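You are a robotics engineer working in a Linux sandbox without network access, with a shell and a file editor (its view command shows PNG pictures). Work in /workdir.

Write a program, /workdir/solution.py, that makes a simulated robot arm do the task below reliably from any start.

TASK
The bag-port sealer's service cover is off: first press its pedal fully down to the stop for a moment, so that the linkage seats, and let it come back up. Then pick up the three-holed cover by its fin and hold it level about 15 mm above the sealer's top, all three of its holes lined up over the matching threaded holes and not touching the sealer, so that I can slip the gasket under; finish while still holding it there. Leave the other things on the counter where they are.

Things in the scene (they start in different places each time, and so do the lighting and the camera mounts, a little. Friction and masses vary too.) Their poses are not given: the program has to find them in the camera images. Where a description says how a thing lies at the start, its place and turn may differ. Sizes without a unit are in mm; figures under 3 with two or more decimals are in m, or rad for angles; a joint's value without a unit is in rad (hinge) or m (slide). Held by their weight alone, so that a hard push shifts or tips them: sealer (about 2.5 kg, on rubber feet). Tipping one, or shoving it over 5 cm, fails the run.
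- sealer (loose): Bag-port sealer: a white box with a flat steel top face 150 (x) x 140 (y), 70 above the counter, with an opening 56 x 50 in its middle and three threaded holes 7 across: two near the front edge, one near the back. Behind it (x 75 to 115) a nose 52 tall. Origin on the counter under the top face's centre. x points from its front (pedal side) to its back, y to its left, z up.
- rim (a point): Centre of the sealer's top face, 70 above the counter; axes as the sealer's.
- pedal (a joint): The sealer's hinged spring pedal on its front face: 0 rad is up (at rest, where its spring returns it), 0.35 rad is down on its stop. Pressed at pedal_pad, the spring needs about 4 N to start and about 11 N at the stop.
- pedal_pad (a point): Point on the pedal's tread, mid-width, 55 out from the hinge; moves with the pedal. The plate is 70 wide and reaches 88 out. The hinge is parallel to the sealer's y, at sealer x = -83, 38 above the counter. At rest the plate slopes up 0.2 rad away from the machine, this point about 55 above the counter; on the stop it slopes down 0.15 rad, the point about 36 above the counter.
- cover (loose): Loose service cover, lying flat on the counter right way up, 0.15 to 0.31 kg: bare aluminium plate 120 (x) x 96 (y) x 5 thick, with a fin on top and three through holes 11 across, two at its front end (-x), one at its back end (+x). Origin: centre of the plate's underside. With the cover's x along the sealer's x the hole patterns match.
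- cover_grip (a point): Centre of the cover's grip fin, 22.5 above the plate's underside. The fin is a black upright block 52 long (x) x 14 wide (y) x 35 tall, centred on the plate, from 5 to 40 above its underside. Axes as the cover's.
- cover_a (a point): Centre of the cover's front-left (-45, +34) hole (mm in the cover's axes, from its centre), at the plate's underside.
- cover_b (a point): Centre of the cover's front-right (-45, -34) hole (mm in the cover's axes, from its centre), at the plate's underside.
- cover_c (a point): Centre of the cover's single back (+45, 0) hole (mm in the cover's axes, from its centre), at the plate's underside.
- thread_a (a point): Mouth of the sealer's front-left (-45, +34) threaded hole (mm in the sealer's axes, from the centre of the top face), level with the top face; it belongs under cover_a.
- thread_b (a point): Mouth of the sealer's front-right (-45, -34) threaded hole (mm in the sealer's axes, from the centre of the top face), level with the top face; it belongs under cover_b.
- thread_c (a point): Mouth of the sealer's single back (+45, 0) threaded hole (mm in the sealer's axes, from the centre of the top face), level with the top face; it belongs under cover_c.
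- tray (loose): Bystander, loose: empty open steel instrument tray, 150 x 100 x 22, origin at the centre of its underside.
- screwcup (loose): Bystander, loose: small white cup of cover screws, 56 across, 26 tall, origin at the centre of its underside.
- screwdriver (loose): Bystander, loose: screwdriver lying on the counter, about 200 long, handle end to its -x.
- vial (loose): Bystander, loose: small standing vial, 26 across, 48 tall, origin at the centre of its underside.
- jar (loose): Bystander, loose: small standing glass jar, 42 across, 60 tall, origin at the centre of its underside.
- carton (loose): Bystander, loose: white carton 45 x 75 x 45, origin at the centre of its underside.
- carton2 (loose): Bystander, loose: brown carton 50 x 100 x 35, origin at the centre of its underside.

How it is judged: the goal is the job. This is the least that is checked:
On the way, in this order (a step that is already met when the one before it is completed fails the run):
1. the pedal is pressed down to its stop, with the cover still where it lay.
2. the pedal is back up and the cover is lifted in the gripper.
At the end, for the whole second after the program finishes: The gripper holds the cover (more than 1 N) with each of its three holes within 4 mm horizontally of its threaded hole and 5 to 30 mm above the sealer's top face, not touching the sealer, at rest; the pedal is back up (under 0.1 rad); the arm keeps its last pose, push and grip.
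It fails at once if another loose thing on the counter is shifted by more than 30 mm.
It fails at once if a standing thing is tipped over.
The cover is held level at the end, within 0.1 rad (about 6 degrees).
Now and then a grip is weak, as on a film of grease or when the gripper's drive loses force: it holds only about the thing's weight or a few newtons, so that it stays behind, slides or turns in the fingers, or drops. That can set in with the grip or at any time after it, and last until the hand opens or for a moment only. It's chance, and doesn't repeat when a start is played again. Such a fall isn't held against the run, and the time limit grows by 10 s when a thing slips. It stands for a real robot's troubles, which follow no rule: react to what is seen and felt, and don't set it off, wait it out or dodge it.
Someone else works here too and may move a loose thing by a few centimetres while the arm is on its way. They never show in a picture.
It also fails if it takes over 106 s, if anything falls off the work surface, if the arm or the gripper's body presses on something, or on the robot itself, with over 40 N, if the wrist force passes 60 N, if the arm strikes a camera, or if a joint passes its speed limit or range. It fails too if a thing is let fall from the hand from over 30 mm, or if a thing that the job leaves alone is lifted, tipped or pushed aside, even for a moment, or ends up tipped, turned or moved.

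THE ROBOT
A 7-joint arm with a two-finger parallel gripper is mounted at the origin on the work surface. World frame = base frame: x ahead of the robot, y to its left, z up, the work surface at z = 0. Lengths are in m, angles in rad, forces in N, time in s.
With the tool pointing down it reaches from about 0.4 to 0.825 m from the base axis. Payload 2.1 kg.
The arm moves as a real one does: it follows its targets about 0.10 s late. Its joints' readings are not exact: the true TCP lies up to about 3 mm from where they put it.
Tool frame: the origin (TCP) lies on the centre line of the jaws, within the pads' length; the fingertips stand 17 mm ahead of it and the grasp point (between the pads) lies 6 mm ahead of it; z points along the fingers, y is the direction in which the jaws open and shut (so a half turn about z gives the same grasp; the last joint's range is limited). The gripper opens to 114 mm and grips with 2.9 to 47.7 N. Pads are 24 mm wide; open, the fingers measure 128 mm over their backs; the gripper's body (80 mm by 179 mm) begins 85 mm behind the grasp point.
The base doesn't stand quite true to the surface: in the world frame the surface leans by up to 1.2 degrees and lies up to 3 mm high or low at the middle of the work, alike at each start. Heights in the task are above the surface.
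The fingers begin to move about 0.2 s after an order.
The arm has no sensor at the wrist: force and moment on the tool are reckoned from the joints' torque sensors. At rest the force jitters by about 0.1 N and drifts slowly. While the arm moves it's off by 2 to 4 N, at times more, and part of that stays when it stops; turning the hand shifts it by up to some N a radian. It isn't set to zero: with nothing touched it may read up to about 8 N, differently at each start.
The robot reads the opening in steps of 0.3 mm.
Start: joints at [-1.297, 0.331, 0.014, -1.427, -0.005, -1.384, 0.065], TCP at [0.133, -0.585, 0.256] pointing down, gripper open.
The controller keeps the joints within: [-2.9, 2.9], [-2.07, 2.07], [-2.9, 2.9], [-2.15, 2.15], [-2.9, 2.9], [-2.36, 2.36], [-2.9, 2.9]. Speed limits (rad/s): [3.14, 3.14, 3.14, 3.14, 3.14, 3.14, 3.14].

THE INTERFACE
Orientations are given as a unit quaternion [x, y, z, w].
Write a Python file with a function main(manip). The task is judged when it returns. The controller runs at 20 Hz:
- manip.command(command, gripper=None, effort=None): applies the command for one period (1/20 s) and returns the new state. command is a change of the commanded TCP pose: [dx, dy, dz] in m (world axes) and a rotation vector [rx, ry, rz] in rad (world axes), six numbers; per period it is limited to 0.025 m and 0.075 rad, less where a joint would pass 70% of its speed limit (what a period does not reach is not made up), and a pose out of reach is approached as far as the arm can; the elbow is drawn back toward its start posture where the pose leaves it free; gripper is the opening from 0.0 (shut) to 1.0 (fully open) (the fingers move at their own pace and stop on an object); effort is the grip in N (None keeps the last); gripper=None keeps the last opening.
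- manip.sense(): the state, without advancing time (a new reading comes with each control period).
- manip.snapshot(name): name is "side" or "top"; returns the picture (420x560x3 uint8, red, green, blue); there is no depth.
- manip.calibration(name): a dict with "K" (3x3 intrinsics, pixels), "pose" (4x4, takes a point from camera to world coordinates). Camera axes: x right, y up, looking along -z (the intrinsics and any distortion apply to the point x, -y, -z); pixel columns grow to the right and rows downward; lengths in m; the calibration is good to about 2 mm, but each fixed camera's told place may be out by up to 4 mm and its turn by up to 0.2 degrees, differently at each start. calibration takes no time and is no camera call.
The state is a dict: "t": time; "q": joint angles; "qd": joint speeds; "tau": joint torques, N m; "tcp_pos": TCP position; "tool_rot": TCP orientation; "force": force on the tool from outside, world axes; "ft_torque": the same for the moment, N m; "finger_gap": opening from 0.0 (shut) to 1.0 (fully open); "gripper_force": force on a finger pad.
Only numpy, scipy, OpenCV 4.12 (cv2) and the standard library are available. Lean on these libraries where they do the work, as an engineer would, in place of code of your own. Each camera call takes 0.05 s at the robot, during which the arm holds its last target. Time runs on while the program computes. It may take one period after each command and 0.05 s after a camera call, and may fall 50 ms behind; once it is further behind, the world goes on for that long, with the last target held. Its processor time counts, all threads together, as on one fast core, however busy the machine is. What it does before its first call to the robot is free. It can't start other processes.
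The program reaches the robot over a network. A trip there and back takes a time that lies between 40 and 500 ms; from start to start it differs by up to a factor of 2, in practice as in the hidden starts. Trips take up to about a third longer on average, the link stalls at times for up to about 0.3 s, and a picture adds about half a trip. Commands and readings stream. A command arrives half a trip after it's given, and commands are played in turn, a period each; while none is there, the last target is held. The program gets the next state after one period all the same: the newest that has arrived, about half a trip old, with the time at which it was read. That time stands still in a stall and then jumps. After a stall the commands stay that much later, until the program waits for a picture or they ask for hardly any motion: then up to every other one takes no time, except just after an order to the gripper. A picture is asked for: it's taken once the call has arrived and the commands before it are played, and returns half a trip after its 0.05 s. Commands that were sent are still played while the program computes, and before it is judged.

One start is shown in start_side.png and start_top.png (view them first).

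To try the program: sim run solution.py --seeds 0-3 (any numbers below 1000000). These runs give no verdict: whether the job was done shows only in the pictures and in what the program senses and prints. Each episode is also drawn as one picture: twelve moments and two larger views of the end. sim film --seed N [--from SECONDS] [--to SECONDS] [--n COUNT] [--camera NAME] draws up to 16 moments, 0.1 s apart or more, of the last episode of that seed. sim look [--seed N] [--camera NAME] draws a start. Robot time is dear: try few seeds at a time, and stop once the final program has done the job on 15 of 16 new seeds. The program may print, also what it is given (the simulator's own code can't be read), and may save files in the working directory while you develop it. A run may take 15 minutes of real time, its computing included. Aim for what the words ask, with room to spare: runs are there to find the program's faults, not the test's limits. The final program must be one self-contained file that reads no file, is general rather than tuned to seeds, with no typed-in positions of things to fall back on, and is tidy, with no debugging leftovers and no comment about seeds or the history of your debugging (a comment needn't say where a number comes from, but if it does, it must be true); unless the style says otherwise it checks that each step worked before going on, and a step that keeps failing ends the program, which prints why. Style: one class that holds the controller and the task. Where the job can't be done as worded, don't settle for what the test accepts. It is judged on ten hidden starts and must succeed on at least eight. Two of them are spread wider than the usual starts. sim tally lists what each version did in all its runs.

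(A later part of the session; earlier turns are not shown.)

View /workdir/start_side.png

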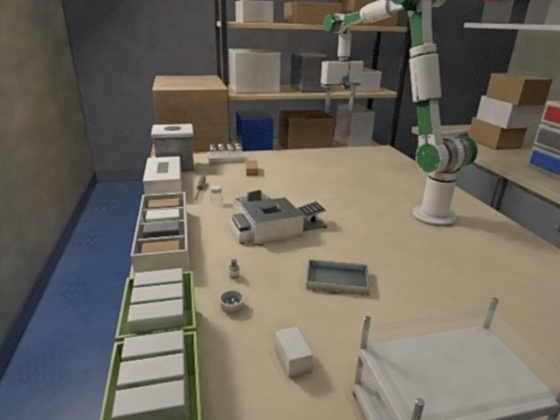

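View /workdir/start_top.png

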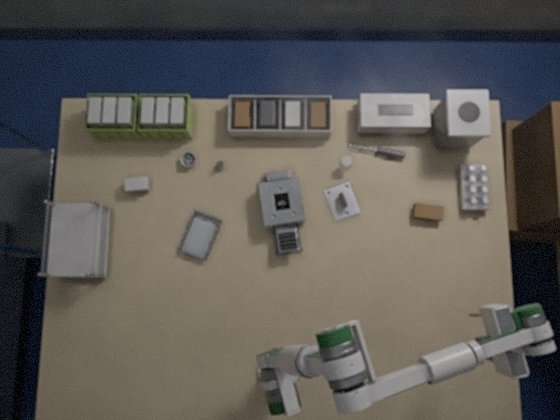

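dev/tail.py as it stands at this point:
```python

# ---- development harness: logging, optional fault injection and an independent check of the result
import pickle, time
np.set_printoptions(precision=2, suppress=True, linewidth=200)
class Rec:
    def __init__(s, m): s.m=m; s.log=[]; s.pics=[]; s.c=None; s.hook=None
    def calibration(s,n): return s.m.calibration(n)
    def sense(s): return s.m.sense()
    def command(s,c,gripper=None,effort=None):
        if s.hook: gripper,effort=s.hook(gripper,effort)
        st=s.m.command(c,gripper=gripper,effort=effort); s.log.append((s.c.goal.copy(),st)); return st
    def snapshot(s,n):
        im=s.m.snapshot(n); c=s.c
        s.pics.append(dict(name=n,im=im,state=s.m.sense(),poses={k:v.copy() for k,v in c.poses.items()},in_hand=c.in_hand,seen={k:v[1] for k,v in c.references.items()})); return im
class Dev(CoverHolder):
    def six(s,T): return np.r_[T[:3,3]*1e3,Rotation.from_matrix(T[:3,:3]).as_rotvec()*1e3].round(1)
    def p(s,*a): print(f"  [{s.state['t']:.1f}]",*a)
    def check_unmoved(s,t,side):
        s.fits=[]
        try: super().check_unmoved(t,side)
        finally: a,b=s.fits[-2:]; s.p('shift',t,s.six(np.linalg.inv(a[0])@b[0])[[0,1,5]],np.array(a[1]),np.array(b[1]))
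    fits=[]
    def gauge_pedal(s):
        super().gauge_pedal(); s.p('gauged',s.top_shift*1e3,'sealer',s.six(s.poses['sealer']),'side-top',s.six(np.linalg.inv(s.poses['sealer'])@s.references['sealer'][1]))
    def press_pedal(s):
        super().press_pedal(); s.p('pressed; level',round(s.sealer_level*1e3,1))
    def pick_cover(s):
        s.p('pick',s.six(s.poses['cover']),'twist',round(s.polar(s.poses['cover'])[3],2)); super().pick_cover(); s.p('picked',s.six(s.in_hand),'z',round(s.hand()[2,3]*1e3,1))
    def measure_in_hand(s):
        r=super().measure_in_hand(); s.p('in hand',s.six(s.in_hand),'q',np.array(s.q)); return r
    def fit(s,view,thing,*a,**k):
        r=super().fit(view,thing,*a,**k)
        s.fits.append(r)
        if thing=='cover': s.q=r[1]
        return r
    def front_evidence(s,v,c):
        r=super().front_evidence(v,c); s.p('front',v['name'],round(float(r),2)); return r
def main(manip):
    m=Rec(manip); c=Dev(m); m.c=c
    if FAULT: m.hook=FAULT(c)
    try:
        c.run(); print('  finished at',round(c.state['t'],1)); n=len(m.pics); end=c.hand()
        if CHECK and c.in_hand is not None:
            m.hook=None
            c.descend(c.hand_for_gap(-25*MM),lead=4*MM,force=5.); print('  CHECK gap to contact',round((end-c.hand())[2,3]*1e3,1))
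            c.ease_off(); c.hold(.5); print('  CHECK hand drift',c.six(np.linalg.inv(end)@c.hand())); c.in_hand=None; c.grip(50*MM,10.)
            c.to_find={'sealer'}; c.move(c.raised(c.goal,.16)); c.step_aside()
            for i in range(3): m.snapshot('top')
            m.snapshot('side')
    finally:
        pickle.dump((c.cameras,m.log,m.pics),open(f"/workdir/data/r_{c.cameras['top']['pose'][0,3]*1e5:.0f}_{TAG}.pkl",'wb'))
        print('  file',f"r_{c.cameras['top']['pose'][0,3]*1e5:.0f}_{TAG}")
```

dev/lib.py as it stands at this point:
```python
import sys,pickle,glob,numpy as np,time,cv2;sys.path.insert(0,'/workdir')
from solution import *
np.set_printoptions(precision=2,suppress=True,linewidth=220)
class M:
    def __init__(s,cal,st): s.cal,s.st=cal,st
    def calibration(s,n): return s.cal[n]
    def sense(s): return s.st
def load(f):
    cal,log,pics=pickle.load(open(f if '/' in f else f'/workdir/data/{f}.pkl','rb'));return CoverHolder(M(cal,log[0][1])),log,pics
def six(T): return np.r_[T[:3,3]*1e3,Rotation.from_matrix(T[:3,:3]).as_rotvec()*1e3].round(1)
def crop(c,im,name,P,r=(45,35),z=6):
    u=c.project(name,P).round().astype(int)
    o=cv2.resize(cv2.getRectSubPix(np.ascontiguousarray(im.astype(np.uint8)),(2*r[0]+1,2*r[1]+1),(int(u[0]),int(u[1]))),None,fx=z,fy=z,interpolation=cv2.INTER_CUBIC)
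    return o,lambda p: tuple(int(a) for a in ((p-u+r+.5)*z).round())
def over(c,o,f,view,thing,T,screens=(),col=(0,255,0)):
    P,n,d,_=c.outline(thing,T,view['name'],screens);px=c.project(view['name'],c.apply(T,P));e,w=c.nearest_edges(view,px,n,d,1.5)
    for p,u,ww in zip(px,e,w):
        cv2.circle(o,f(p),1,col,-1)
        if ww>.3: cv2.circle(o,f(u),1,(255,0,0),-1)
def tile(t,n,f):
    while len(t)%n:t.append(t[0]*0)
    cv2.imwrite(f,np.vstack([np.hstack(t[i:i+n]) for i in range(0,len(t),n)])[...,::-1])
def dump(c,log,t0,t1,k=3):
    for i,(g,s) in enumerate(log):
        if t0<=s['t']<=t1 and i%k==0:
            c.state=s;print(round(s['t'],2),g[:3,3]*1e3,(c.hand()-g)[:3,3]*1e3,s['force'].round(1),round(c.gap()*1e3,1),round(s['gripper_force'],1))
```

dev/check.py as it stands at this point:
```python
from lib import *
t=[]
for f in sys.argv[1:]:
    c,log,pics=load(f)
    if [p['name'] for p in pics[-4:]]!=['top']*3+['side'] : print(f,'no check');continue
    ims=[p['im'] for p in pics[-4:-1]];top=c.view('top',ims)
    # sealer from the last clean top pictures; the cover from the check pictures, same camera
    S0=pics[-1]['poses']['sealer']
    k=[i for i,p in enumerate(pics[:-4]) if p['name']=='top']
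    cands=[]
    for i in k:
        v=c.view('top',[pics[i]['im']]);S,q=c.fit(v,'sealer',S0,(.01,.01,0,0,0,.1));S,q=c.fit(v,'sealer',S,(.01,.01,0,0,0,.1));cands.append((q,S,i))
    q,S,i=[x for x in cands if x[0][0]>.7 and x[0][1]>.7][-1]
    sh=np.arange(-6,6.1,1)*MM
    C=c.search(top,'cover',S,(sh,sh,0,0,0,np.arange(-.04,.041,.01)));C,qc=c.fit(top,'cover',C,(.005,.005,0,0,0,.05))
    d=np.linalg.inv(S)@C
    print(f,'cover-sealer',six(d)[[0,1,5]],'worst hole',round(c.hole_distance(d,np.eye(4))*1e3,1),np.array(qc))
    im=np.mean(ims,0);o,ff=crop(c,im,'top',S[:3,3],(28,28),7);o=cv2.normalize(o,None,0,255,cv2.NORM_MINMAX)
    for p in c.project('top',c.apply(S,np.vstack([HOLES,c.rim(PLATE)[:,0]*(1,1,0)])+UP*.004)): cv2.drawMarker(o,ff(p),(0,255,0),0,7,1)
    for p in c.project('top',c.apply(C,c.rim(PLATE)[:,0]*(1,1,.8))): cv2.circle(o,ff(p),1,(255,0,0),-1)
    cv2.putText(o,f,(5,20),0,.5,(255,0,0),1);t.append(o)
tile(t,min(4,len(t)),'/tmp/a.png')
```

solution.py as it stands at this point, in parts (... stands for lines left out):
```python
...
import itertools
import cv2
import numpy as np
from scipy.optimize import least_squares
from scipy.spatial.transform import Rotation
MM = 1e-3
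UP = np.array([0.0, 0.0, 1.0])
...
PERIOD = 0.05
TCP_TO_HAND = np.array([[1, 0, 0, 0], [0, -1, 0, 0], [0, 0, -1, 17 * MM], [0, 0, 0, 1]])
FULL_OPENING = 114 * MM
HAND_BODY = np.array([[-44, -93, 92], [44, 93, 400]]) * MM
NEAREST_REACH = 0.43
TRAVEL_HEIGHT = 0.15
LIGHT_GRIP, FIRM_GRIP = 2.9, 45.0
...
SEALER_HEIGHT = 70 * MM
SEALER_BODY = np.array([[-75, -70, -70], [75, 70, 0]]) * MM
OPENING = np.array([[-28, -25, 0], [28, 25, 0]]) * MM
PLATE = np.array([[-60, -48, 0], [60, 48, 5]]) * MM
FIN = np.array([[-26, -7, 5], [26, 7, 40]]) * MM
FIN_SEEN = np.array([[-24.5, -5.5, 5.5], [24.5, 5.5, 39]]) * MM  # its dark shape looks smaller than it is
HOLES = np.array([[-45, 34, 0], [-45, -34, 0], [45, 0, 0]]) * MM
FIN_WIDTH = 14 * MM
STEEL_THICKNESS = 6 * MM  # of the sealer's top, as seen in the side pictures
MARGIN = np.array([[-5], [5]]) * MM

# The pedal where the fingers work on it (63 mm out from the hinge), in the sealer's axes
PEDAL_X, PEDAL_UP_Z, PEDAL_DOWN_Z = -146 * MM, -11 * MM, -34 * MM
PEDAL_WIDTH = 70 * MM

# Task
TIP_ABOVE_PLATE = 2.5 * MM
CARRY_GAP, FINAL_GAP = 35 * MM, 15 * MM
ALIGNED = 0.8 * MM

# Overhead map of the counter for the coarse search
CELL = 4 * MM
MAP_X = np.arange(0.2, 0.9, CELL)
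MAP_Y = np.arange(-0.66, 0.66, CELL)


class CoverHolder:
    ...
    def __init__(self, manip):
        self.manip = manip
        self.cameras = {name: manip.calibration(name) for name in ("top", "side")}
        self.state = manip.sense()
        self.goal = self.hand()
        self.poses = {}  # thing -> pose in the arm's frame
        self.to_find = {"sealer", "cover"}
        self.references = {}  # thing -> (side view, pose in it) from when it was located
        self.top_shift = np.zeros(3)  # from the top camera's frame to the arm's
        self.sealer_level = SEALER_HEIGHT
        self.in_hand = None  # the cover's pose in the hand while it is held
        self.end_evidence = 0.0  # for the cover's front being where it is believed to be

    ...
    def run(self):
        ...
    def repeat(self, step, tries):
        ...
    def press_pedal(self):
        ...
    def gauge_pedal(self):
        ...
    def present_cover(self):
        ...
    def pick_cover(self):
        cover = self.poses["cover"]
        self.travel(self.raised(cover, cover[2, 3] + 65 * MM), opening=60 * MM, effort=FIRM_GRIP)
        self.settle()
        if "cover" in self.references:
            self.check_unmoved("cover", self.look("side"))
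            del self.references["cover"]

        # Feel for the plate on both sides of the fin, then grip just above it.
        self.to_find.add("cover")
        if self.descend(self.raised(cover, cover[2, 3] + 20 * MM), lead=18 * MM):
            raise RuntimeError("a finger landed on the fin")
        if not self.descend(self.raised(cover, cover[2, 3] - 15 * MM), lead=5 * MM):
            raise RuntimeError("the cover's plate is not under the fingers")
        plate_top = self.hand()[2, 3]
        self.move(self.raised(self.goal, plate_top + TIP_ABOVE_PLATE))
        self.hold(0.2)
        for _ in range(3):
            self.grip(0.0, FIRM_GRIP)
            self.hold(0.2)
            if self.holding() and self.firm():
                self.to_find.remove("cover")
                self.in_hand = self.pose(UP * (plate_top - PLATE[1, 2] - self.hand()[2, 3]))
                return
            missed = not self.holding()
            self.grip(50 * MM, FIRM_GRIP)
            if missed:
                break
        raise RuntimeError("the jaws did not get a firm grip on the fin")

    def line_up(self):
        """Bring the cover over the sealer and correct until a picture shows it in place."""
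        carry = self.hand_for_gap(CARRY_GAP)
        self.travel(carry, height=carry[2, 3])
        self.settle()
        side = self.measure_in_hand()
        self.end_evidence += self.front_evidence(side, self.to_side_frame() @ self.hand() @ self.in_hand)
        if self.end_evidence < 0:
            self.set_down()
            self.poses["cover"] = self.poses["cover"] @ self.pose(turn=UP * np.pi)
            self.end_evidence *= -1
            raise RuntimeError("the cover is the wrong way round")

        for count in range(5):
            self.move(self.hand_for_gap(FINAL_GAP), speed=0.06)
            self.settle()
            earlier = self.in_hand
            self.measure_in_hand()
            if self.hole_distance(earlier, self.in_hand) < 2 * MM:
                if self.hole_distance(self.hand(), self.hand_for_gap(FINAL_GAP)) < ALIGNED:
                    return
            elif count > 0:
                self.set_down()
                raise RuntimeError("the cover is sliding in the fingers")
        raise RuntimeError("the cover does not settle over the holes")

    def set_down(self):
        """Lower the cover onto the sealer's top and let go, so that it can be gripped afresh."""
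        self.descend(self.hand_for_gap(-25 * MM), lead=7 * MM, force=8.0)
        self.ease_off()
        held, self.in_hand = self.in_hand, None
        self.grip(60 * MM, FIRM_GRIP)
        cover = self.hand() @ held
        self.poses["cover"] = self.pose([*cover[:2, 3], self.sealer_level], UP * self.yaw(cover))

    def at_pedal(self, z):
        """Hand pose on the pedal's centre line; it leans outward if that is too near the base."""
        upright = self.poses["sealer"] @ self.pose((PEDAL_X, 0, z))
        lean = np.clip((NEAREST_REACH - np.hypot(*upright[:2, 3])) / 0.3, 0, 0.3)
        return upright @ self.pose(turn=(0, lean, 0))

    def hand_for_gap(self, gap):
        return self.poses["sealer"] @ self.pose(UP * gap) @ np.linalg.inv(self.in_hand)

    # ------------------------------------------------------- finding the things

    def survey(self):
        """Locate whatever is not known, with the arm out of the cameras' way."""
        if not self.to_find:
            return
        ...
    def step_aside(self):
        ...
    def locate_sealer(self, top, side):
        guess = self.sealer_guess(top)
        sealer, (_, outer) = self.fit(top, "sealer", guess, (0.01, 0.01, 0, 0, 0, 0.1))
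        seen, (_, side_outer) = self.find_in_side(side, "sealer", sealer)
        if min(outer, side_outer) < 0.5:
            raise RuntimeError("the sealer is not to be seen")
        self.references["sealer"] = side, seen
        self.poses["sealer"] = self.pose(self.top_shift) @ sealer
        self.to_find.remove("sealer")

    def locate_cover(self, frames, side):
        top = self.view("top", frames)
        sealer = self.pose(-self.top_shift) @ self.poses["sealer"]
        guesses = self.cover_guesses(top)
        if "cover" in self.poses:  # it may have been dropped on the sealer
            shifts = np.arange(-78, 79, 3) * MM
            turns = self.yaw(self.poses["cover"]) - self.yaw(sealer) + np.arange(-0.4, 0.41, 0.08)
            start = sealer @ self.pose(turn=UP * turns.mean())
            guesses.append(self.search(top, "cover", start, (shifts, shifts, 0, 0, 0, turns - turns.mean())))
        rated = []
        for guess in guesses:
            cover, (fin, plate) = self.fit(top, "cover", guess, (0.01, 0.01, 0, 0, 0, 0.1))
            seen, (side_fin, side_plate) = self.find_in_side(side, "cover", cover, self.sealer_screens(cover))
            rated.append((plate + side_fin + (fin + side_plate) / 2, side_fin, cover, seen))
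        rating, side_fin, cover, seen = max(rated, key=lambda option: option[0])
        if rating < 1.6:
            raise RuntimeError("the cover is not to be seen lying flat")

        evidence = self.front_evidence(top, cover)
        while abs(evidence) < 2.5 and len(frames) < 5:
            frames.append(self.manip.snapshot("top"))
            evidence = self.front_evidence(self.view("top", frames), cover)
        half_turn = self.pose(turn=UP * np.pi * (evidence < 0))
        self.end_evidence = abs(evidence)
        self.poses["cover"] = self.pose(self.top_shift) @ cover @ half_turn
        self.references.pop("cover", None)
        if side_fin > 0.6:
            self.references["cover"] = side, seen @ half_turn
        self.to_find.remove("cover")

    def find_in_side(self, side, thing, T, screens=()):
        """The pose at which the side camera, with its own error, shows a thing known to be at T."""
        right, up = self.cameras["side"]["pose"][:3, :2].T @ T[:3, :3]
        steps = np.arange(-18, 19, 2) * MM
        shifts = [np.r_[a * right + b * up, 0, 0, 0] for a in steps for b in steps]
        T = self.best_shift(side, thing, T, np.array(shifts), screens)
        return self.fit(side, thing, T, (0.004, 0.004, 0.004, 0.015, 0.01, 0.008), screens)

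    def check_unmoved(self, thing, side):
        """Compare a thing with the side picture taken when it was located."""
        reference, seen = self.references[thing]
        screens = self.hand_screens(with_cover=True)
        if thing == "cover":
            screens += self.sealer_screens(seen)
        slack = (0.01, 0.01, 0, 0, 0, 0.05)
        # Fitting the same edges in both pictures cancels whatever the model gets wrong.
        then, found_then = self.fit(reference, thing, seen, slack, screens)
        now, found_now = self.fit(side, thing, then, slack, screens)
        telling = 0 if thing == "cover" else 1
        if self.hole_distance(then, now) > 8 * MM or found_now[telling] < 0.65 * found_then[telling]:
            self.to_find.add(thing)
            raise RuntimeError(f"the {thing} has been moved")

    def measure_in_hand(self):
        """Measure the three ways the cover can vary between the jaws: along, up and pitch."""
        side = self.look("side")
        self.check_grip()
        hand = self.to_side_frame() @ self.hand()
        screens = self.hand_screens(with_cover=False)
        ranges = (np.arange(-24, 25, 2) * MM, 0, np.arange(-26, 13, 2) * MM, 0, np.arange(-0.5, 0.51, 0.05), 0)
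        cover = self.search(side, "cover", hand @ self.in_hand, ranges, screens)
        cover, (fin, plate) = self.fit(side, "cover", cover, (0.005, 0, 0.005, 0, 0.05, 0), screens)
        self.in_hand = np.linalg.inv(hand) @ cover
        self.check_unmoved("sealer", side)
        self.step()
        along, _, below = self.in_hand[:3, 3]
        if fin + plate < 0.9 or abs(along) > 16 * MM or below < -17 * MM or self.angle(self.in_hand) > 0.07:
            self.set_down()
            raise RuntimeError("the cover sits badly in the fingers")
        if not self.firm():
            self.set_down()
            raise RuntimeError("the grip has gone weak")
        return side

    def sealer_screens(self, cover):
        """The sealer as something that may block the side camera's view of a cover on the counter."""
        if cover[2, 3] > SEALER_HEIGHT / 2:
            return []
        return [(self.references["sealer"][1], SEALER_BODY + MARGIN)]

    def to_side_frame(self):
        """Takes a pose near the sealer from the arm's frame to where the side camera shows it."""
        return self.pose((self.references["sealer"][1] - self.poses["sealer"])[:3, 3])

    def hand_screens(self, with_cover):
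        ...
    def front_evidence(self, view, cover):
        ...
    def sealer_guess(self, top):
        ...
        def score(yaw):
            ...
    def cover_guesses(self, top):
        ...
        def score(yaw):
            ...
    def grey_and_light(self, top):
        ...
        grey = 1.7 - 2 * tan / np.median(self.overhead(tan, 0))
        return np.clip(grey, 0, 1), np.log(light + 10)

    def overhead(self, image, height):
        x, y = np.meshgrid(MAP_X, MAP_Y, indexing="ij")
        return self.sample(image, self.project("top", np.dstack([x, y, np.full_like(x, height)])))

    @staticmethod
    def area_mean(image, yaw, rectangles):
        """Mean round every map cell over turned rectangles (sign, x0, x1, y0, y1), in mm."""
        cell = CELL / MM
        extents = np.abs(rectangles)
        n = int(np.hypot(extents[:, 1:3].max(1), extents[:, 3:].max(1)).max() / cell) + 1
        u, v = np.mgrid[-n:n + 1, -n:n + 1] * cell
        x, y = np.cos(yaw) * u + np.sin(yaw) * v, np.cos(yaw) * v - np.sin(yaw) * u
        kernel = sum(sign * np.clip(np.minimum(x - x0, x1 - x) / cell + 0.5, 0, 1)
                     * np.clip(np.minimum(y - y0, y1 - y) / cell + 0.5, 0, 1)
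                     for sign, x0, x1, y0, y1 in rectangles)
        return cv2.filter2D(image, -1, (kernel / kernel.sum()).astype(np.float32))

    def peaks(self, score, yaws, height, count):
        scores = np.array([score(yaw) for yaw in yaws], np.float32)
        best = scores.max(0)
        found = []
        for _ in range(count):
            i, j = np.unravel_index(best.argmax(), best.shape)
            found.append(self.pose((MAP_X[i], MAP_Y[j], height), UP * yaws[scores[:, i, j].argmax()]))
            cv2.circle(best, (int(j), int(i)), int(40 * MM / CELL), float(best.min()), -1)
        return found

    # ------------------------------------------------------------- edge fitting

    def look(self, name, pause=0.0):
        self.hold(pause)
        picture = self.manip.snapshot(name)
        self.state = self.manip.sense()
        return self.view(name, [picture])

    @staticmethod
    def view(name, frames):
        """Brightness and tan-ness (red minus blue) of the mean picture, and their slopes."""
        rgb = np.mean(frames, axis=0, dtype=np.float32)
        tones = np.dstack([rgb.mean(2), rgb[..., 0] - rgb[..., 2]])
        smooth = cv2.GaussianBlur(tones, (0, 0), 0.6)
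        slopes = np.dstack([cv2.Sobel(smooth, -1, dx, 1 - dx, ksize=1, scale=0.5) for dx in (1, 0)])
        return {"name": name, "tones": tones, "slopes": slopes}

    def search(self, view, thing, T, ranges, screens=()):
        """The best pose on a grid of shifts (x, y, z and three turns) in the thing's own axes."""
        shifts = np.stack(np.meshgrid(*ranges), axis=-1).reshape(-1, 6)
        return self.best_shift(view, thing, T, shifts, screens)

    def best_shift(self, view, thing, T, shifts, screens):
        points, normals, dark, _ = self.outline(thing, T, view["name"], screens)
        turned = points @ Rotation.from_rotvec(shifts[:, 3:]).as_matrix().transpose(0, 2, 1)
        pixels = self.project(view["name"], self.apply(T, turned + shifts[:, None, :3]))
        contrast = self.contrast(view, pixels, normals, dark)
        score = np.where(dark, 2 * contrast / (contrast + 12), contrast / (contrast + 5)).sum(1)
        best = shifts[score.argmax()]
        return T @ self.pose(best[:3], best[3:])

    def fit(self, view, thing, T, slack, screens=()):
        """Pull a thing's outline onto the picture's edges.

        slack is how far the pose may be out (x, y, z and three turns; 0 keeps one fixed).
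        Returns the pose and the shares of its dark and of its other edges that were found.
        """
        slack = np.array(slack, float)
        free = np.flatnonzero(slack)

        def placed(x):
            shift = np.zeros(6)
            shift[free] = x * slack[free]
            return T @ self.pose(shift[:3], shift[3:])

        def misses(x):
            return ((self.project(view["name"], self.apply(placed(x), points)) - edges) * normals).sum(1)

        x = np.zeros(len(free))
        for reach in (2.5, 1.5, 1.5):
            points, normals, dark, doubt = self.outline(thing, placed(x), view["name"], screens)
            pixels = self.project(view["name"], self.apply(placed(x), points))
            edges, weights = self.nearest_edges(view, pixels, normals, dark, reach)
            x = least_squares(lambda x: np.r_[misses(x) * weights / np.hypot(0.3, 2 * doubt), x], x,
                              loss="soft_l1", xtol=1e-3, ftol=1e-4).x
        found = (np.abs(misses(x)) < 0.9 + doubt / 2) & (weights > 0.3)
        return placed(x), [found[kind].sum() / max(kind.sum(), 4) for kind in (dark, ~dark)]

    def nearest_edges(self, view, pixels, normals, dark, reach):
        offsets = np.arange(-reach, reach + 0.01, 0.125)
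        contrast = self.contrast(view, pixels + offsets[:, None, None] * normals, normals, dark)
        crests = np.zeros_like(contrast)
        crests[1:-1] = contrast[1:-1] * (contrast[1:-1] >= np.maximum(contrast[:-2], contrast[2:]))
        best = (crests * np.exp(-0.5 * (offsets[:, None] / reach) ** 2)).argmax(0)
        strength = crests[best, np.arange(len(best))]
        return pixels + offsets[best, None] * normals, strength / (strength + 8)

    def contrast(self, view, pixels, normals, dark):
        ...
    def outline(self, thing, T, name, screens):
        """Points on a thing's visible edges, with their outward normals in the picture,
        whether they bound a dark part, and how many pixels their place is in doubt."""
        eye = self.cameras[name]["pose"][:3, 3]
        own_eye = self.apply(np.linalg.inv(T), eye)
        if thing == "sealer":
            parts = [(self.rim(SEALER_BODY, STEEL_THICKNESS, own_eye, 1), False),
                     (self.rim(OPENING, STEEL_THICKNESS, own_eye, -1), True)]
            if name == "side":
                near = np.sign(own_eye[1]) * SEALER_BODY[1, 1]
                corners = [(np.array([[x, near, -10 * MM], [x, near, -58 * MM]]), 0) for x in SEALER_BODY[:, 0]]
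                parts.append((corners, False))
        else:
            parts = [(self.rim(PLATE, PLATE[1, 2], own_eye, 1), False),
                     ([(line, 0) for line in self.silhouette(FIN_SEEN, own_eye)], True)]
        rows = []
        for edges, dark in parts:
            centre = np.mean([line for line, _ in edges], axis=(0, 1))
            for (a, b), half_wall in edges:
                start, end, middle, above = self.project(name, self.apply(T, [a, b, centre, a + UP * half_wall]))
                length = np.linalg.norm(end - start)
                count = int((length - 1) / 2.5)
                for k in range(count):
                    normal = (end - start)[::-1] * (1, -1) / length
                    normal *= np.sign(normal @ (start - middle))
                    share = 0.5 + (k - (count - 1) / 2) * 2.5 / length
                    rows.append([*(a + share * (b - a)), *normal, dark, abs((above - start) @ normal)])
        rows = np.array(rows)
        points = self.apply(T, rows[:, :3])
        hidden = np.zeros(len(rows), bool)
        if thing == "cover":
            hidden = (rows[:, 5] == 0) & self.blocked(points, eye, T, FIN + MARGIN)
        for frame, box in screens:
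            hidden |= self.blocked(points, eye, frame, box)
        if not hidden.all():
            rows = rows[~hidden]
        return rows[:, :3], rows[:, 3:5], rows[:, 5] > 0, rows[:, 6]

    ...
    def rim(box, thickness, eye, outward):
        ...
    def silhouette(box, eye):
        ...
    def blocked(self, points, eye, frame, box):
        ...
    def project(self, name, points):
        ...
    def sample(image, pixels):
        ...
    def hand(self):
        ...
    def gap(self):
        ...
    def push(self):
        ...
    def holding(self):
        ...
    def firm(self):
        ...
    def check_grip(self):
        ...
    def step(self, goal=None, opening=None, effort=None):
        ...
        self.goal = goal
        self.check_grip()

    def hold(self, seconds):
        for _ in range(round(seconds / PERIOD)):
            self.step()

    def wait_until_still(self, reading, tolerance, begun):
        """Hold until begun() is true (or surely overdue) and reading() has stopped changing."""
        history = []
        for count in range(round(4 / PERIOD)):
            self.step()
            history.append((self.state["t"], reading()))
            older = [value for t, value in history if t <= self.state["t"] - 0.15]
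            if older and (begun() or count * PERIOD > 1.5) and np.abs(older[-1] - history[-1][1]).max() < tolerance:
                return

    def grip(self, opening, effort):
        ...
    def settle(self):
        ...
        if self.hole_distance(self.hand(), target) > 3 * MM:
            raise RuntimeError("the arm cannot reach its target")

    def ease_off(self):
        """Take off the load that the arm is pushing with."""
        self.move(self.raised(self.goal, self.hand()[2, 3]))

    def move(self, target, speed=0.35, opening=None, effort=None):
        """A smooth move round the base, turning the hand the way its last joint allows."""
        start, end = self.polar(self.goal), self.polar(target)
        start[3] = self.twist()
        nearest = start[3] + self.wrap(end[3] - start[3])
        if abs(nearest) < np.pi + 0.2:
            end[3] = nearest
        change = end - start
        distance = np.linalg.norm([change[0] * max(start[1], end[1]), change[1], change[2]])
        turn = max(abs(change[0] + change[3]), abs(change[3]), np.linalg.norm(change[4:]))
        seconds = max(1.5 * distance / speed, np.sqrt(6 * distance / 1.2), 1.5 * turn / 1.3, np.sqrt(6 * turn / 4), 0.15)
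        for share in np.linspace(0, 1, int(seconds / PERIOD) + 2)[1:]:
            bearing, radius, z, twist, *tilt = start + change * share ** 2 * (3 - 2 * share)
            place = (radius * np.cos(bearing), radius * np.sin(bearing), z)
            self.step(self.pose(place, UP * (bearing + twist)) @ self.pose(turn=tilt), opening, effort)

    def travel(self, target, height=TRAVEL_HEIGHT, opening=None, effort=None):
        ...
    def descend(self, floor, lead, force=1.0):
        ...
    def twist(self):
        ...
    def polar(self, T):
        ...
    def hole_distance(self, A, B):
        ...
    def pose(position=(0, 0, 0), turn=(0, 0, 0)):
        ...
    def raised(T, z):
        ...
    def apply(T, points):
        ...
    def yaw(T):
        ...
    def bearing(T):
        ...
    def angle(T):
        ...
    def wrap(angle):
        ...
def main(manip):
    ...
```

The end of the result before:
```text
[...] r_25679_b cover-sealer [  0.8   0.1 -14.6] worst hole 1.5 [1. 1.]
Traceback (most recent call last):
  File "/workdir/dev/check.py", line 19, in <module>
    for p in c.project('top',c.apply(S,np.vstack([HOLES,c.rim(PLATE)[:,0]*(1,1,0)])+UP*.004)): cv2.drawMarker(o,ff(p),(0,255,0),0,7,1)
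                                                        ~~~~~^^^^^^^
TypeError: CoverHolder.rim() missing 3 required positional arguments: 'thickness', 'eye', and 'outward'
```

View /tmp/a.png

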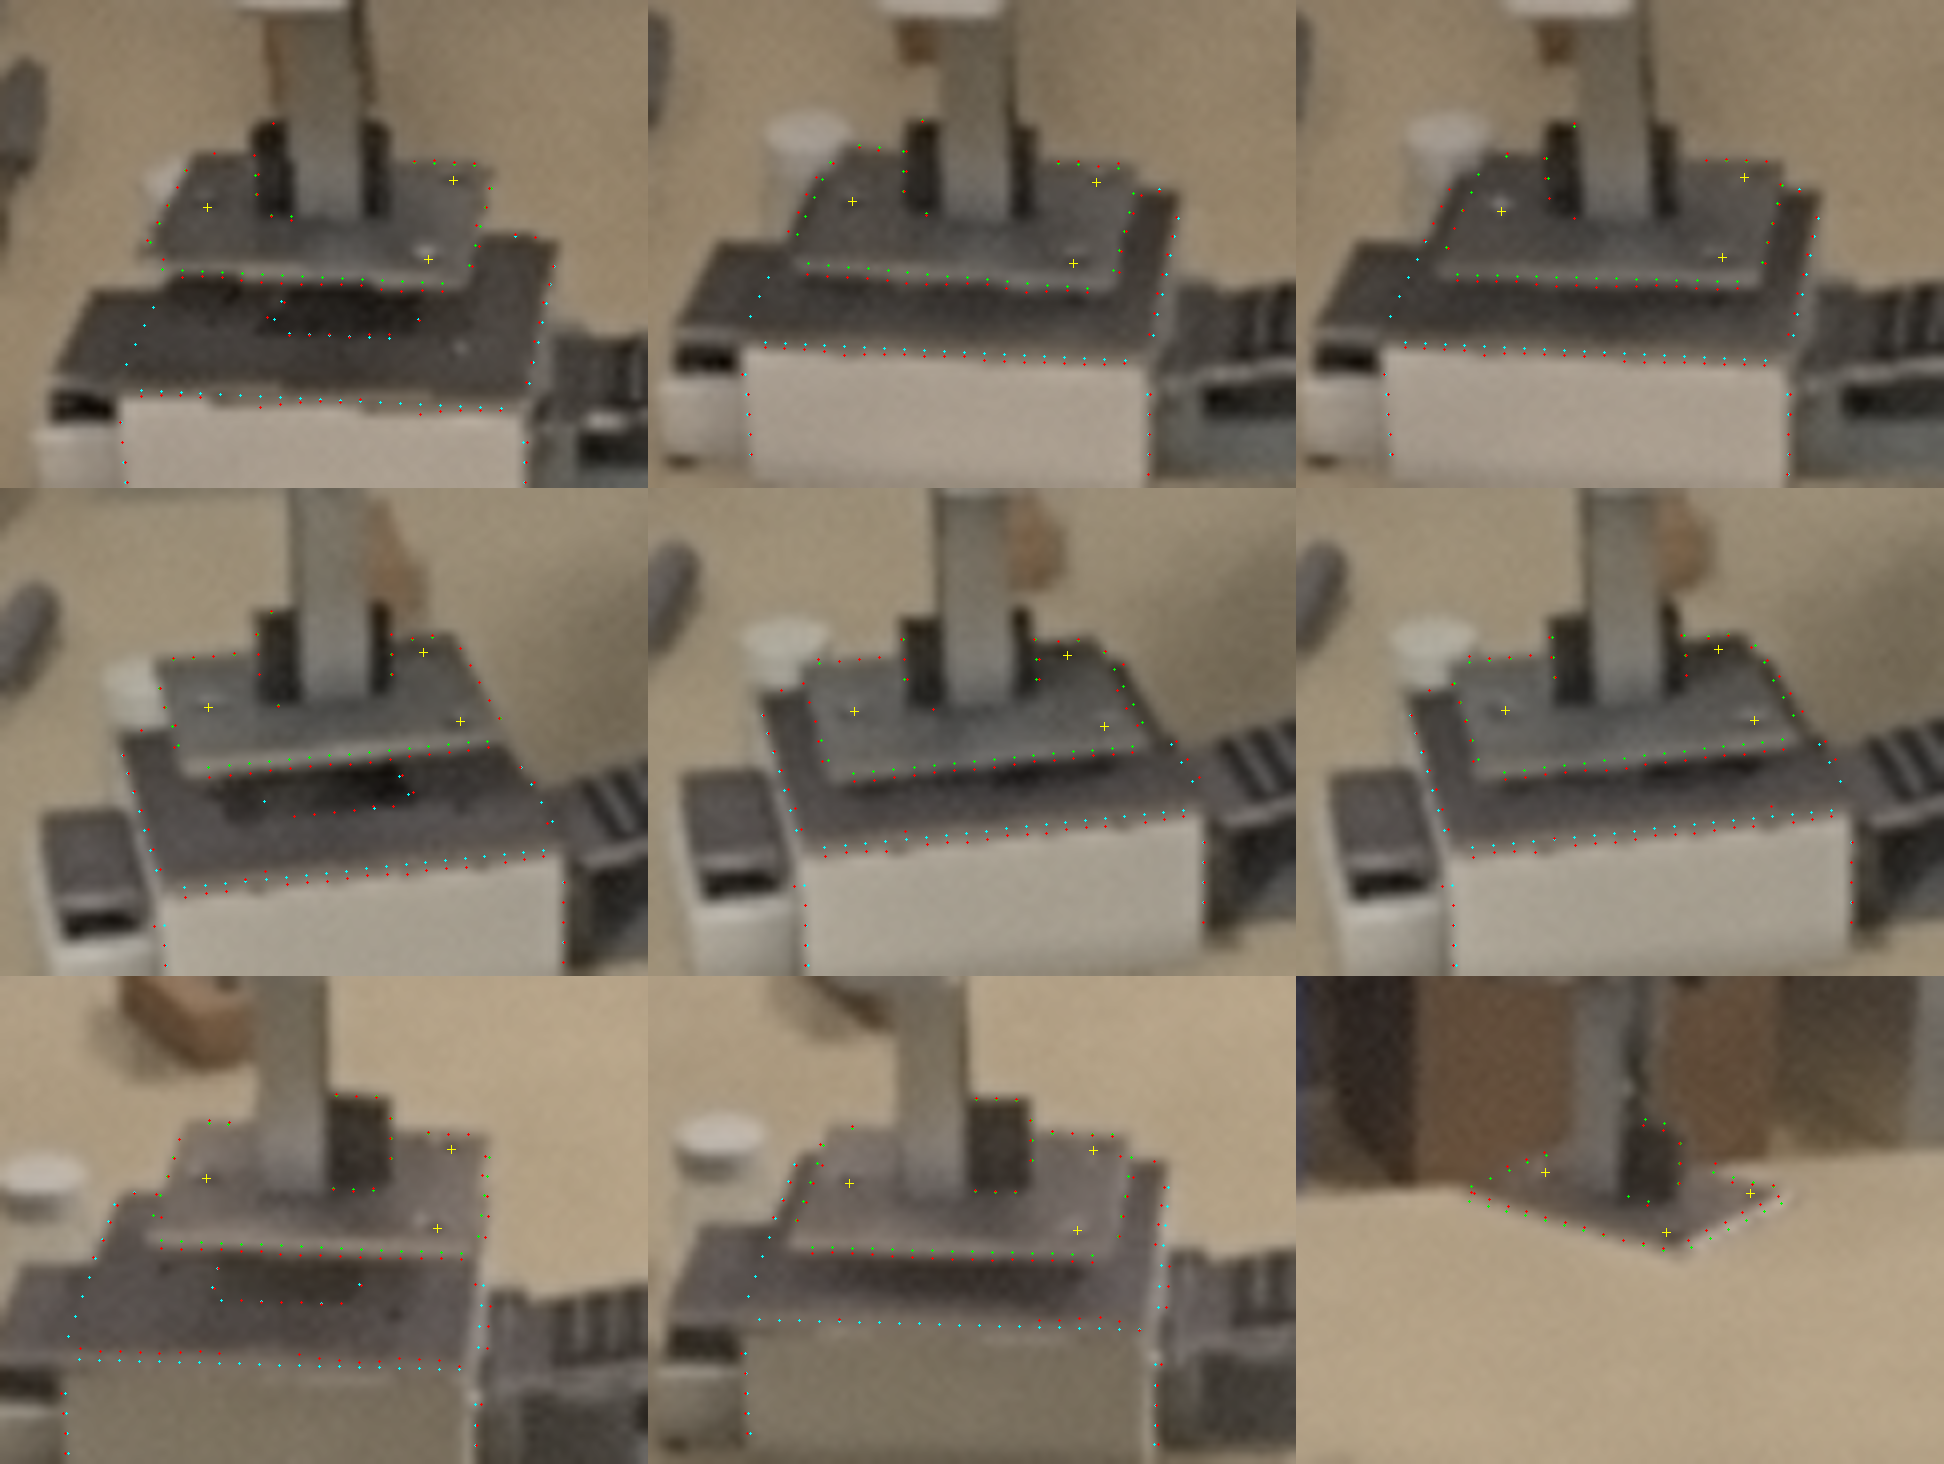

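```bash
cd /workdir; cp solution.py dev/sol_b.py; cat > dev/ed.py <<'E'
s=open('/workdir/solution.py').read()
def sub(start,end,new):
    global s
    i=s.index(start);j=s.index(end,i);s=s[:i]+new+s[j:]
def rep(a,b):
    global s
    assert s.count(a)==1,(a,s.count(a));s=s.replace(a,b)
def save(): open('/workdir/solution.py','w').write(s)
E
python3 - <<'E'
import sys;sys.path.insert(0,'/workdir/dev')
from ed import *
sub('    def line_up(self)','    def at_pedal','''    def line_up(self):
        """Measure the cover high over the sealer, lower it, and confirm that nothing has changed.

        Lower down its edges merge with the sealer's and the measurement is rougher, so a
        disagreement there counts as a slip only if it does not repeat exactly.
        """
        low = None
        for _ in range(2):
            carry = self.hand_for_gap(CARRY_GAP)
            self.travel(carry, height=carry[2, 3])
            self.settle()
            side, self.in_hand = self.measure_in_hand()
            self.confirm_front(side)
            self.move(self.hand_for_gap(FINAL_GAP), speed=0.08)
            self.settle()
            earlier_low = low
            _, low = self.measure_in_hand()
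            if self.hole_distance(low, self.in_hand) < 2.5 * MM:
                return
            if earlier_low is not None and self.hole_distance(low, earlier_low) < 1.5 * MM:
                return
        self.set_down()
        raise RuntimeError("the cover is sliding in the fingers")

    def confirm_front(self, side):
        self.end_evidence += self.front_evidence(side, self.to_side_frame() @ self.hand() @ self.in_hand)
        if self.end_evidence < 0:
            self.set_down()
            self.poses["cover"] = self.poses["cover"] @ self.pose(turn=UP * np.pi)
            self.end_evidence *= -1
            raise RuntimeError("the cover is the wrong way round")

    def set_down(self):
        """Lower the cover onto the sealer's top and let go, so that it can be gripped afresh."""
        self.descend(self.hand_for_gap(-25 * MM), lead=7 * MM, force=6.0)
        self.ease_off()
        cover = self.hand() @ self.in_hand
        self.poses["cover"] = self.pose([*cover[:2, 3], self.sealer_level], UP * self.yaw(cover))
        self.in_hand = None
        # Fingertips that rest on the plate would drag it along if they opened wide.
        self.grip(FIN_WIDTH + 6 * MM, FIRM_GRIP)
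        self.move(self.raised(self.goal, self.goal[2, 3] + 12 * MM))
        self.hold(0.3)

''')
rep('''        self.move(self.raised(self.goal, plate_top + TIP_ABOVE_PLATE))
        self.hold(0.2)
''','''        self.move(self.raised(self.goal, plate_top + TIP_ABOVE_PLATE))
        self.wait_for(lambda: self.hand()[2, 3] > plate_top + 1 * MM)
''')
rep('TIP_ABOVE_PLATE = 2.5','TIP_ABOVE_PLATE = 4')
rep('''CARRY_GAP, FINAL_GAP = 35 * MM, 15 * MM
ALIGNED = 0.8 * MM
''','''CARRY_GAP, FINAL_GAP = 40 * MM, 15 * MM
''')
rep('''    def wait_until_still(''','''    def wait_for(self, condition):
        for _ in range(round(2 / PERIOD)):
            if condition():
                return
            self.step()

    def wait_until_still(''')
sub('    def check_unmoved','    def sealer_screens','''    def check_unmoved(self, thing, side):
        """A thing has been moved if some other place on the counter explains the picture better."""
        seen = self.seen[thing]
        screens = self.hand_screens(with_cover=True)
        if thing == "cover":
            screens += self.sealer_screens(seen)
        slides = np.arange(-54, 55, 3) * MM
        shifts = self.grid(slides, slides, 0, 0, 0, np.arange(-0.3, 0.31, 0.06))
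        scores = self.scores(side, thing, seen, shifts, screens)
        near = np.hypot(shifts[:, 0], shifts[:, 1]) + 0.06 * np.abs(shifts[:, 5]) < 7 * MM
        if scores.max() > 1.05 * scores[near].max():
            self.to_find.add(thing)
            raise RuntimeError(f"the {thing} has been moved")

    def measure_in_hand(self):
        """Measure the three ways the cover can vary between the jaws: along, up and pitch."""
        side = self.look("side")
        self.check_grip()
        hand = self.to_side_frame() @ self.hand()
        screens = self.hand_screens(with_cover=False)
        shifts = self.grid(np.arange(-28, 29, 2) * MM, 0, np.arange(-26, 13, 2) * MM, 0, np.arange(-0.4, 0.41, 0.05), 0)
        cover = self.search(side, "cover", hand @ self.in_hand, shifts, screens)
        cover, (fin, plate) = self.fit(side, "cover", cover, (0.005, 0, 0.005, 0, 0.05, 0), screens)
        in_hand = np.linalg.inv(hand) @ cover
        self.check_unmoved("sealer", side)
        self.step()
        along, _, below = in_hand[:3, 3]
        if fin + plate < 0.9 or abs(along) > 25 * MM or below < -20 * MM or self.angle(in_hand) > 0.08:
            self.in_hand = in_hand
            self.set_down()
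            raise RuntimeError("the cover sits badly in the fingers")
        if not self.firm():
            self.set_down()
            raise RuntimeError("the grip has gone weak")
        return side, in_hand

''')
sub('    def search(self','    def nearest_edges','''    @staticmethod
    def grid(*ranges):
        """All combinations of shifts in x, y, z and turns about them."""
        return np.stack(np.meshgrid(*ranges), axis=-1).reshape(-1, 6)

    def search(self, view, thing, T, shifts, screens=()):
        best = shifts[self.scores(view, thing, T, shifts, screens).argmax()]
        return T @ self.pose(best[:3], best[3:])

    def scores(self, view, thing, T, shifts, screens):
        """How well a thing's outline meets the picture's edges after each shift in its own axes."""
        points, normals, dark, _, _ = self.outline(thing, T, view["name"], screens)
        turned = points @ Rotation.from_rotvec(shifts[:, 3:]).as_matrix().transpose(0, 2, 1)
        pixels = self.project(view["name"], self.apply(T, turned + shifts[:, None, :3]))
        contrast = self.contrast(view, pixels, normals, dark)
        return np.where(dark, 2 * contrast / (contrast + 12), contrast / (contrast + 5)).sum(1)

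    def fit(self, view, thing, T, slack, screens=()):
        """Pull a thing's outline onto the picture's edges.

        slack is how far the pose may be out (x, y, z and three turns; 0 keeps one fixed).
        Light shifts each edge as a whole, so each gets an offset of its own, within its doubt.
        Returns the pose and the shares of its dark and of its other edges that were found.
        """
        axes = np.diag(slack)[np.flatnonzero(slack)]

        def placed(x):
            shift = x @ axes
            return T @ self.pose(shift[:3], shift[3:])

        def pixels(x):
            return self.project(view["name"], self.apply(placed(x), points))

        x = np.zeros(len(axes))
        for reach in (2.5, 1.5, 1.5):
            points, normals, dark, doubt, line = self.outline(thing, placed(x), view["name"], screens)
            edges, weights = self.nearest_edges(view, pixels(x), normals, dark, reach)
            slopes = np.transpose([((pixels(x + 0.01 * unit) - pixels(x)) * normals).sum(1) / 0.01
                                   for unit in np.eye(len(x))])
            wanted = ((edges - pixels(x)) * normals).sum(1) + slopes @ x
            offsets = (line[:, None] == np.unique(line)) * np.hypot(0.25, doubt)[:, None]
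            rows = np.hstack([slopes, offsets]) * weights[:, None] / 0.25
            A = np.vstack([rows, np.eye(rows.shape[1])])
            b = np.r_[wanted * weights / 0.25, np.zeros(rows.shape[1])]
            start = np.r_[x, np.zeros(offsets.shape[1])]
            x = least_squares(lambda z: A @ z - b, start, lambda z: A.copy(), loss="soft_l1", ftol=1e-4).x[:len(x)]
        found = (np.abs(slopes @ x - wanted) < 0.9 + doubt / 2) & (weights > 0.3)
        return placed(x), [found[kind].sum() / max(kind.sum(), 4) for kind in (dark, ~dark)]

''')
rep('''        whether they bound a dark part, and how many pixels their place is in doubt."""''','''        whether they bound a dark part, their doubt in pixels, and which edge they are on."""''')
rep('''                count = int((length - 1) / 2.5)
''','''                count, line = int((length - 1) / 2.5), len(rows)
''')
rep('abs((above - start) @ normal)])','abs((above - start) @ normal), line])')
rep('rows[:, 5] > 0, rows[:, 6]','rows[:, 5] > 0, rows[:, 6], rows[:, 7]')
rep('T = self.best_shift(side, thing, T, np.array(shifts), screens)','T = self.search(side, thing, T, np.array(shifts), screens)')
rep('''            shifts = np.arange(-78, 79, 3) * MM
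            turns = self.yaw(self.poses["cover"]) - self.yaw(sealer) + np.arange(-0.4, 0.41, 0.08)
            start = sealer @ self.pose(turn=UP * turns.mean())
            guesses.append(self.search(top, "cover", start, (shifts, shifts, 0, 0, 0, turns - turns.mean())))
''','''            slides = np.arange(-84, 85, 4) * MM
            start = self.pose(sealer[:3, 3], UP * self.yaw(self.poses["cover"]))
            guesses.append(self.search(top, "cover", start, self.grid(slides, slides, 0, 0, 0, np.arange(-0.56, 0.57, 0.08))))
''')
rep('''        self.references = {}  # thing -> (side view, pose in it) from when it was located''','''        self.seen = {}  # thing -> pose at which the side camera showed it when it was located''')
rep('self.references["sealer"] = side, seen','self.seen["sealer"] = seen')
rep('self.references["cover"] = side, seen @ half_turn','self.seen["cover"] = seen @ half_turn')
import ed
ed.s=ed.s.replace('self.references["sealer"][1]','self.seen["sealer"]').replace('self.references','self.seen').replace('speed=0.35','speed=0.48')
save()
s=open('/workdir/dev/tail.py').read()
s=s.replace("seen={k:v[1] for k,v in c.references.items()}","seen=dict(c.seen)").replace("s.references['sealer'][1]","s.seen['sealer']")
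i=s.index('    def check_unm');j=s.index('    fits=[]\n    def')
s=s[:i]+s[j:].replace("s.p('in hand',s.six(s.in_hand)","s.p('in hand',s.six(r[1])").replace("        s.fits.append(r)\n","")
open('/workdir/dev/tail.py','w').write(s)
E
sed -i 's/P,n,d,_=c.outline/P,n,d,_,_=c.outline/' dev/lib.py
sed -i 's/c.rim(PLATE)\[:,0\]/np.array([[60,48,5],[60,-48,5],[-60,48,5],[-60,-48,5]])*MM/g' dev/check.py
cat > dev/replay.py <<'E'
# re-evaluates the vision on recorded runs: in-hand pose per picture and the moved test (true and faked)
from lib import *
rng=np.random.default_rng(0)
def ratio(c,thing,v):
    seen=c.seen[thing];sc=c.hand_screens(True)+(c.sealer_screens(seen) if thing=='cover' else [])
    sl=np.arange(-54,55,3)*MM;sh=c.grid(sl,sl,0,0,0,np.arange(-.3,.31,.06));s=c.scores(v,thing,seen,sh,sc)
    near=np.hypot(sh[:,0],sh[:,1])+.06*np.abs(sh[:,5])<7*MM
    return s[~near].max()/s[near].max()
def fakes(c,thing,v,n=4):
    keep=c.seen[thing];r=[]
    for i in range(n):
        a=rng.uniform(0,6.28);c.seen[thing]=keep@c.pose(np.array([np.cos(a),np.sin(a),0])*rng.uniform(15,40)*MM,UP*rng.uniform(-.2,.2));r.append(ratio(c,thing,v))
    c.seen[thing]=keep;return np.array(r)
for f in sys.argv[2:]:
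    c,log,pics=load(f);print(f);last=None;mv=sys.argv[1]=='m'
    for i,p in enumerate(pics):
        if p['name']!='side':continue
        v=c.view('side',[p['im']]);c.state=p['state'];c.poses=p['poses'];c.in_hand=p['in_hand']
        if pics[i-1]['name']=='top':
            nxt=[q for q in pics[i+1:] if q['name']=='side']
            if not nxt: continue
            for k in nxt[0]['seen']:
                if k not in p['seen'] or not np.allclose(p['seen'][k],nxt[0]['seen'][k]): c.seen[k]=c.find_in_side(v,k,nxt[0]['poses'][k],c.sealer_screens(nxt[0]['poses'][k]) if k=='cover' else ())[0]
            continue
        if c.in_hand is None:
            th='cover' if np.linalg.norm((c.hand()-c.poses['cover'])[:2,3])<.03 else 'sealer'
            if mv: print('  ',round(c.state['t'],1),th,round(ratio(c,th,v),2),fakes(c,th,v))
            continue
        hand=c.to_side_frame()@c.hand();sc=c.hand_screens(False);t=time.process_time()
        C=c.search(v,'cover',hand@c.in_hand,c.grid(np.arange(-28,29,2)*MM,0,np.arange(-26,13,2)*MM,0,np.arange(-.4,.41,.05),0),sc);C,q=c.fit(v,'cover',C,(.005,0,.005,0,.05,0),sc)
        ih=np.linalg.inv(hand)@C;rel=six(np.linalg.inv(c.poses['sealer'])@c.hand()@ih)
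        print('  ',round(c.state['t'],1),'in hand',six(ih)[[0,2,4]],'rel',rel[:3],np.array(q),'d',None if last is None else round(c.hole_distance(ih,last)*1e3,1),'front',round(float(c.front_evidence(v,C)),1),*(('moved',round(ratio(c,'sealer',v),2),fakes(c,'sealer',v)) if mv else ()));last=ih
E
OMP_NUM_THREADS=1 python3 dev/replay.py m r_27176_a r_25679_a r_25679_b r_26648_b r_27974_b r_25745_b
```

```text
r_27176_a
   11.2 sealer 0.96 [1.81 1.6  2.67 1.81]
   17.0 sealer 0.95 [1.29 3.49 2.64 2.59]
   25.2 sealer 0.96 [1.94 1.51 2.09 2.25]
   32.2 cover 0.99 [1.78 1.52 1.66 1.18]
   46.3 in hand [ -3.7  -8.  -11.9] rel [-3.7 -0.  34.2] [1.   0.92] d None front 3.4 moved 0.99 [1.73 2.05 1.38 1.69]
   49.9 in hand [ -3.   -7.8 -12.5] rel [ 2.7  0.  13.6] [1.   0.86] d 0.7 front 3.6 moved 1.0 [1.36 1.62 2.77 1.8 ]
r_25679_a
   11.0 sealer 0.96 [1.92 1.88 1.78 1.6 ]
   16.9 sealer 0.96 [2.03 1.41 2.44 2.63]
   24.9 sealer 0.96 [2.97 2.56 2.77 1.66]
   31.3 cover 0.98 [1.51 1.58 1.94 1.87]
   50.1 cover 0.98 [1.83 1.23 1.46 1.96]
   63.2 in hand [ -5.4 -12.6  11.4] rel [-5.4  0.  29.7] [1. 1.] d None front 2.7 moved 0.96 [2.28 1.7  1.44 1.97]
   72.8 in hand [ -4.9 -11.6  14.6] rel [-3.4  0.  33.4] [1.   0.97] d 1.3 front 2.7 moved 0.95 [2.1  2.25 1.31 1.97]
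   82.1 in hand [ -4.4 -11.5  21.2] rel [-0.2  0.  33.7] [1.   0.97] d 0.6 front 1.9 moved 0.93 [1.28 1.3  1.6  2.24]
   84.4 in hand [ -4.3 -11.3   7. ] rel [ 0.1 -0.  13.2] [1. 1.] d 0.9 front 4.5 moved 0.95 [1.73 1.33 1.51 1.6 ]
r_25679_b
   11.1 sealer 0.95 [2.01 3.01 2.5  1.79]
   38.4 cover 0.98 [1.18 1.08 1.58 2.18]
   52.4 in hand [ -4.3 -11.3  11.1] rel [-4.4  0.  31.3] [1. 1.] d None front 3.8 moved 0.93 [1.7  1.38 1.96 1.94]
   55.5 in hand [ -4.8 -11.3   9.8] rel [-0.6  0.  15.2] [1.   0.97] d 0.5 front 4.4 moved 0.95 [1.66 1.5  1.21 1.41]
r_26648_b
   9.5 sealer 0.97 [1.9  1.56 1.5  2.17]
   35.0 cover 1.45 [4.36 1.25 2.05 2.42]
   43.4 cover 0.99 [1.98 1.95 2.28 1.89]
   56.0 in hand [ 8.8 -8.2 -2.2] rel [ 8.7  0.  34. ] [1.   0.97] d None front 1.5 moved 0.97 [1.75 1.55 2.07 2.64]
   58.8 in hand [ 9.5 -7.4 -8.4] rel [ 0.6  0.  14.8] [1.   0.81] d 1.2 front 2.7 moved 0.99 [1.29 1.36 1.38 1.51]
   60.6 in hand [ 8.2 -7.6 -3.5] rel [-2.1  0.  14.4] [1.   0.93] d 1.3 front 3.2 moved 1.0 [1.33 1.26 1.45 1.51]
   72.1 in hand [ 3.9 -6.6 -4.1] rel [ 4.  -0.  34.4] [1. 1.] d 4.5 front 1.8 moved 0.96 [1.55 2.25 1.68 1.29]
   74.1 in hand [  4.3  -5.8 -13.6] rel [ 0.5 -0.1 15.6] [1.   0.84] d 1.2 front 0.9 moved 0.98 [1.29 1.65 2.38 1.37]
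   75.9 in hand [ 3.9 -6.5 -4.5] rel [-1.1 -0.  13.8] [1.   0.97] d 1.1 front 2.9 moved 0.99 [1.35 1.52 1.28 1.25]
   88.5 in hand [ 1.6 -6.2 12.2] rel [ 1.7  0.  34.8] [1. 1.] d 2.6 front 1.4 moved 0.96 [1.86 1.38 2.33 1.32]
   90.5 in hand [ 2.5 -6.3  0.4] rel [ 1.2 -0.1 14.3] [1.   0.84] d 1.1 front 1.9 moved 0.99 [2.37 1.68 1.4  1.26]
   92.3 in hand [ 1.5 -6.8 11.6] rel [-1.5 -0.  13.6] [1.   0.97] d 1.4 front 1.1 moved 0.99 [1.51 1.52 1.45 1.28]
   104.4 in hand [ 1.  -6.1  4.2] rel [ 1.1  0.  34.4] [1. 1.] d 1.1 front 1.5 moved 0.96 [1.85 1.16 1.44 1.85]
r_27974_b
   9.5 sealer 0.96 [3.58 1.55 3.08 2.  ]
   34.5 cover 1.0 [1.28 1.35 1.05 1.33]
   48.7 in hand [ 1.  -8.9  4.3] rel [ 1.8  2.9 33.9] [1.   0.97] d None front 1.5 moved 1.0 [1.63 1.68 1.53 2.18]
   51.2 in hand [ 0.7 -9.6  4.9] rel [-0.6  0.  14.1] [1.   0.87] d 0.8 front 0.9 moved 0.99 [1.33 1.65 1.39 1.51]
   52.6 in hand [ 0.6 -9.3  5.5] rel [-0.8  0.  15.3] [1.  0.9] d 0.3 front 2.1 moved 0.99 [1.46 1.31 1.68 1.89]
   54.5 in hand [ 0.3 -9.5  8.5] rel [-1.2  0.1 14.7] [1.   0.87] d 0.5 front 3.2 moved 0.99 [1.46 1.26 1.34 1.43]
   66.7 in hand [  1.1  -8.3 -11.7] rel [ 1.4  0.1 32.9] [1. 1.] d 2.3 front 2.5 moved 0.99 [1.67 2.29 1.9  1.31]
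   68.5 in hand [ 0.6 -7.6 -9.5] rel [-0.7 -0.3 15.6] [1.  0.9] d 1.0 front 2.5 moved 0.99 [1.47 1.58 1.46 1.3 ]
   70.4 in hand [  1.2  -8.6 -14.3] rel [ 0.8  0.1 13.8] [1. 1.] d 1.3 front 2.1 moved 0.99 [1.45 1.66 1.37 1.32]
   84.2 in hand [ -1.6  -8.3 -13.8] rel [-1.7 -0.4 31.6] [1.   0.97] d 2.8 front 1.7 moved 1.0 [1.36 1.7  1.37 2.21]
   88.6 in hand [ -1.6  -7.8 -15.4] rel [-0.3  0.1 15.2] [1.   0.94] d 0.5 front 3.2 moved 1.0 [1.5  1.5  1.5  1.43]
   90.6 in hand [ -0.9  -8.2 -21.1] rel [ 1.4  0.  14.4] [1. 1.] d 1.0 front 2.4 moved 1.0 [1.45 1.09 1.06 1.33]
r_25745_b
   10.5 sealer 0.97 [1.93 1.82 1.59 1.35]
   38.0 cover 0.99 [1.43 2.67 1.73 2.04]
   52.4 in hand [-15.4  -6.8 -10.9] rel [-15.5  -0.   33.9] [1. 1.] d None front 3.7 moved 0.99 [1.69 1.4  1.95 1.34]
   55.4 in hand [-15.9  -6.8  -8.8] rel [-1.  -0.  15.2] [1.   0.97] d 0.5 front 2.6 moved 1.03 [1.57 1.94 2.07 1.48]
   64.5 in hand [-15.3  -6.9 -10.5] rel [-0.  -0.  35.1] [1. 1.] d 0.7 front 2.2 moved 0.99 [1.36 1.94 2.16 1.8 ]
   66.6 in hand [-16.2  -6.9  -9.7] rel [-1.5 -0.1 15. ] [1.   0.93] d 1.0 front 2.2 moved 1.03 [1.6  1.94 1.16 2.18]
   75.3 in hand [-15.3  -6.9 -10.4] rel [ 0.3 -0.  35.2] [0.89 1.  ] d 1.0 front 1.7 moved 0.99 [1.45 1.98 2.09 1.96]
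   77.5 in hand [-15.6  -6.6  -9.9] rel [-1.2 -0.2 15.1] [1.   0.93] d 0.4 front 3.3 moved 1.04 [1.92 2.1  2.11 1.75]
   86.2 in hand [-15.6  -6.7 -12.5] rel [-0.3 -0.  35.3] [1.   0.97] d 0.2 front 1.0 moved 0.99 [1.21 2.27 1.56 1.62]
   88.4 in hand [-16.1  -6.5  -6.7] rel [-1.3 -0.2 14.9] [1.   0.93] d 0.7 front 3.6 moved 1.03 [1.57 1.   1.15 1.51]
   97.3 in hand [-15.7  -6.8  -9.8] rel [-0.2 -0.  35.2] [1. 1.] d 0.6 front 2.3 moved 0.99 [1.69 1.53 1.62 1.44]
   99.5 in hand [-16.1  -6.6  -7.3] rel [-1.2 -0.2 15.1] [1.   0.93] d 0.5 front 3.7 moved 1.03 [1.23 1.71 1.76 2.28]
```

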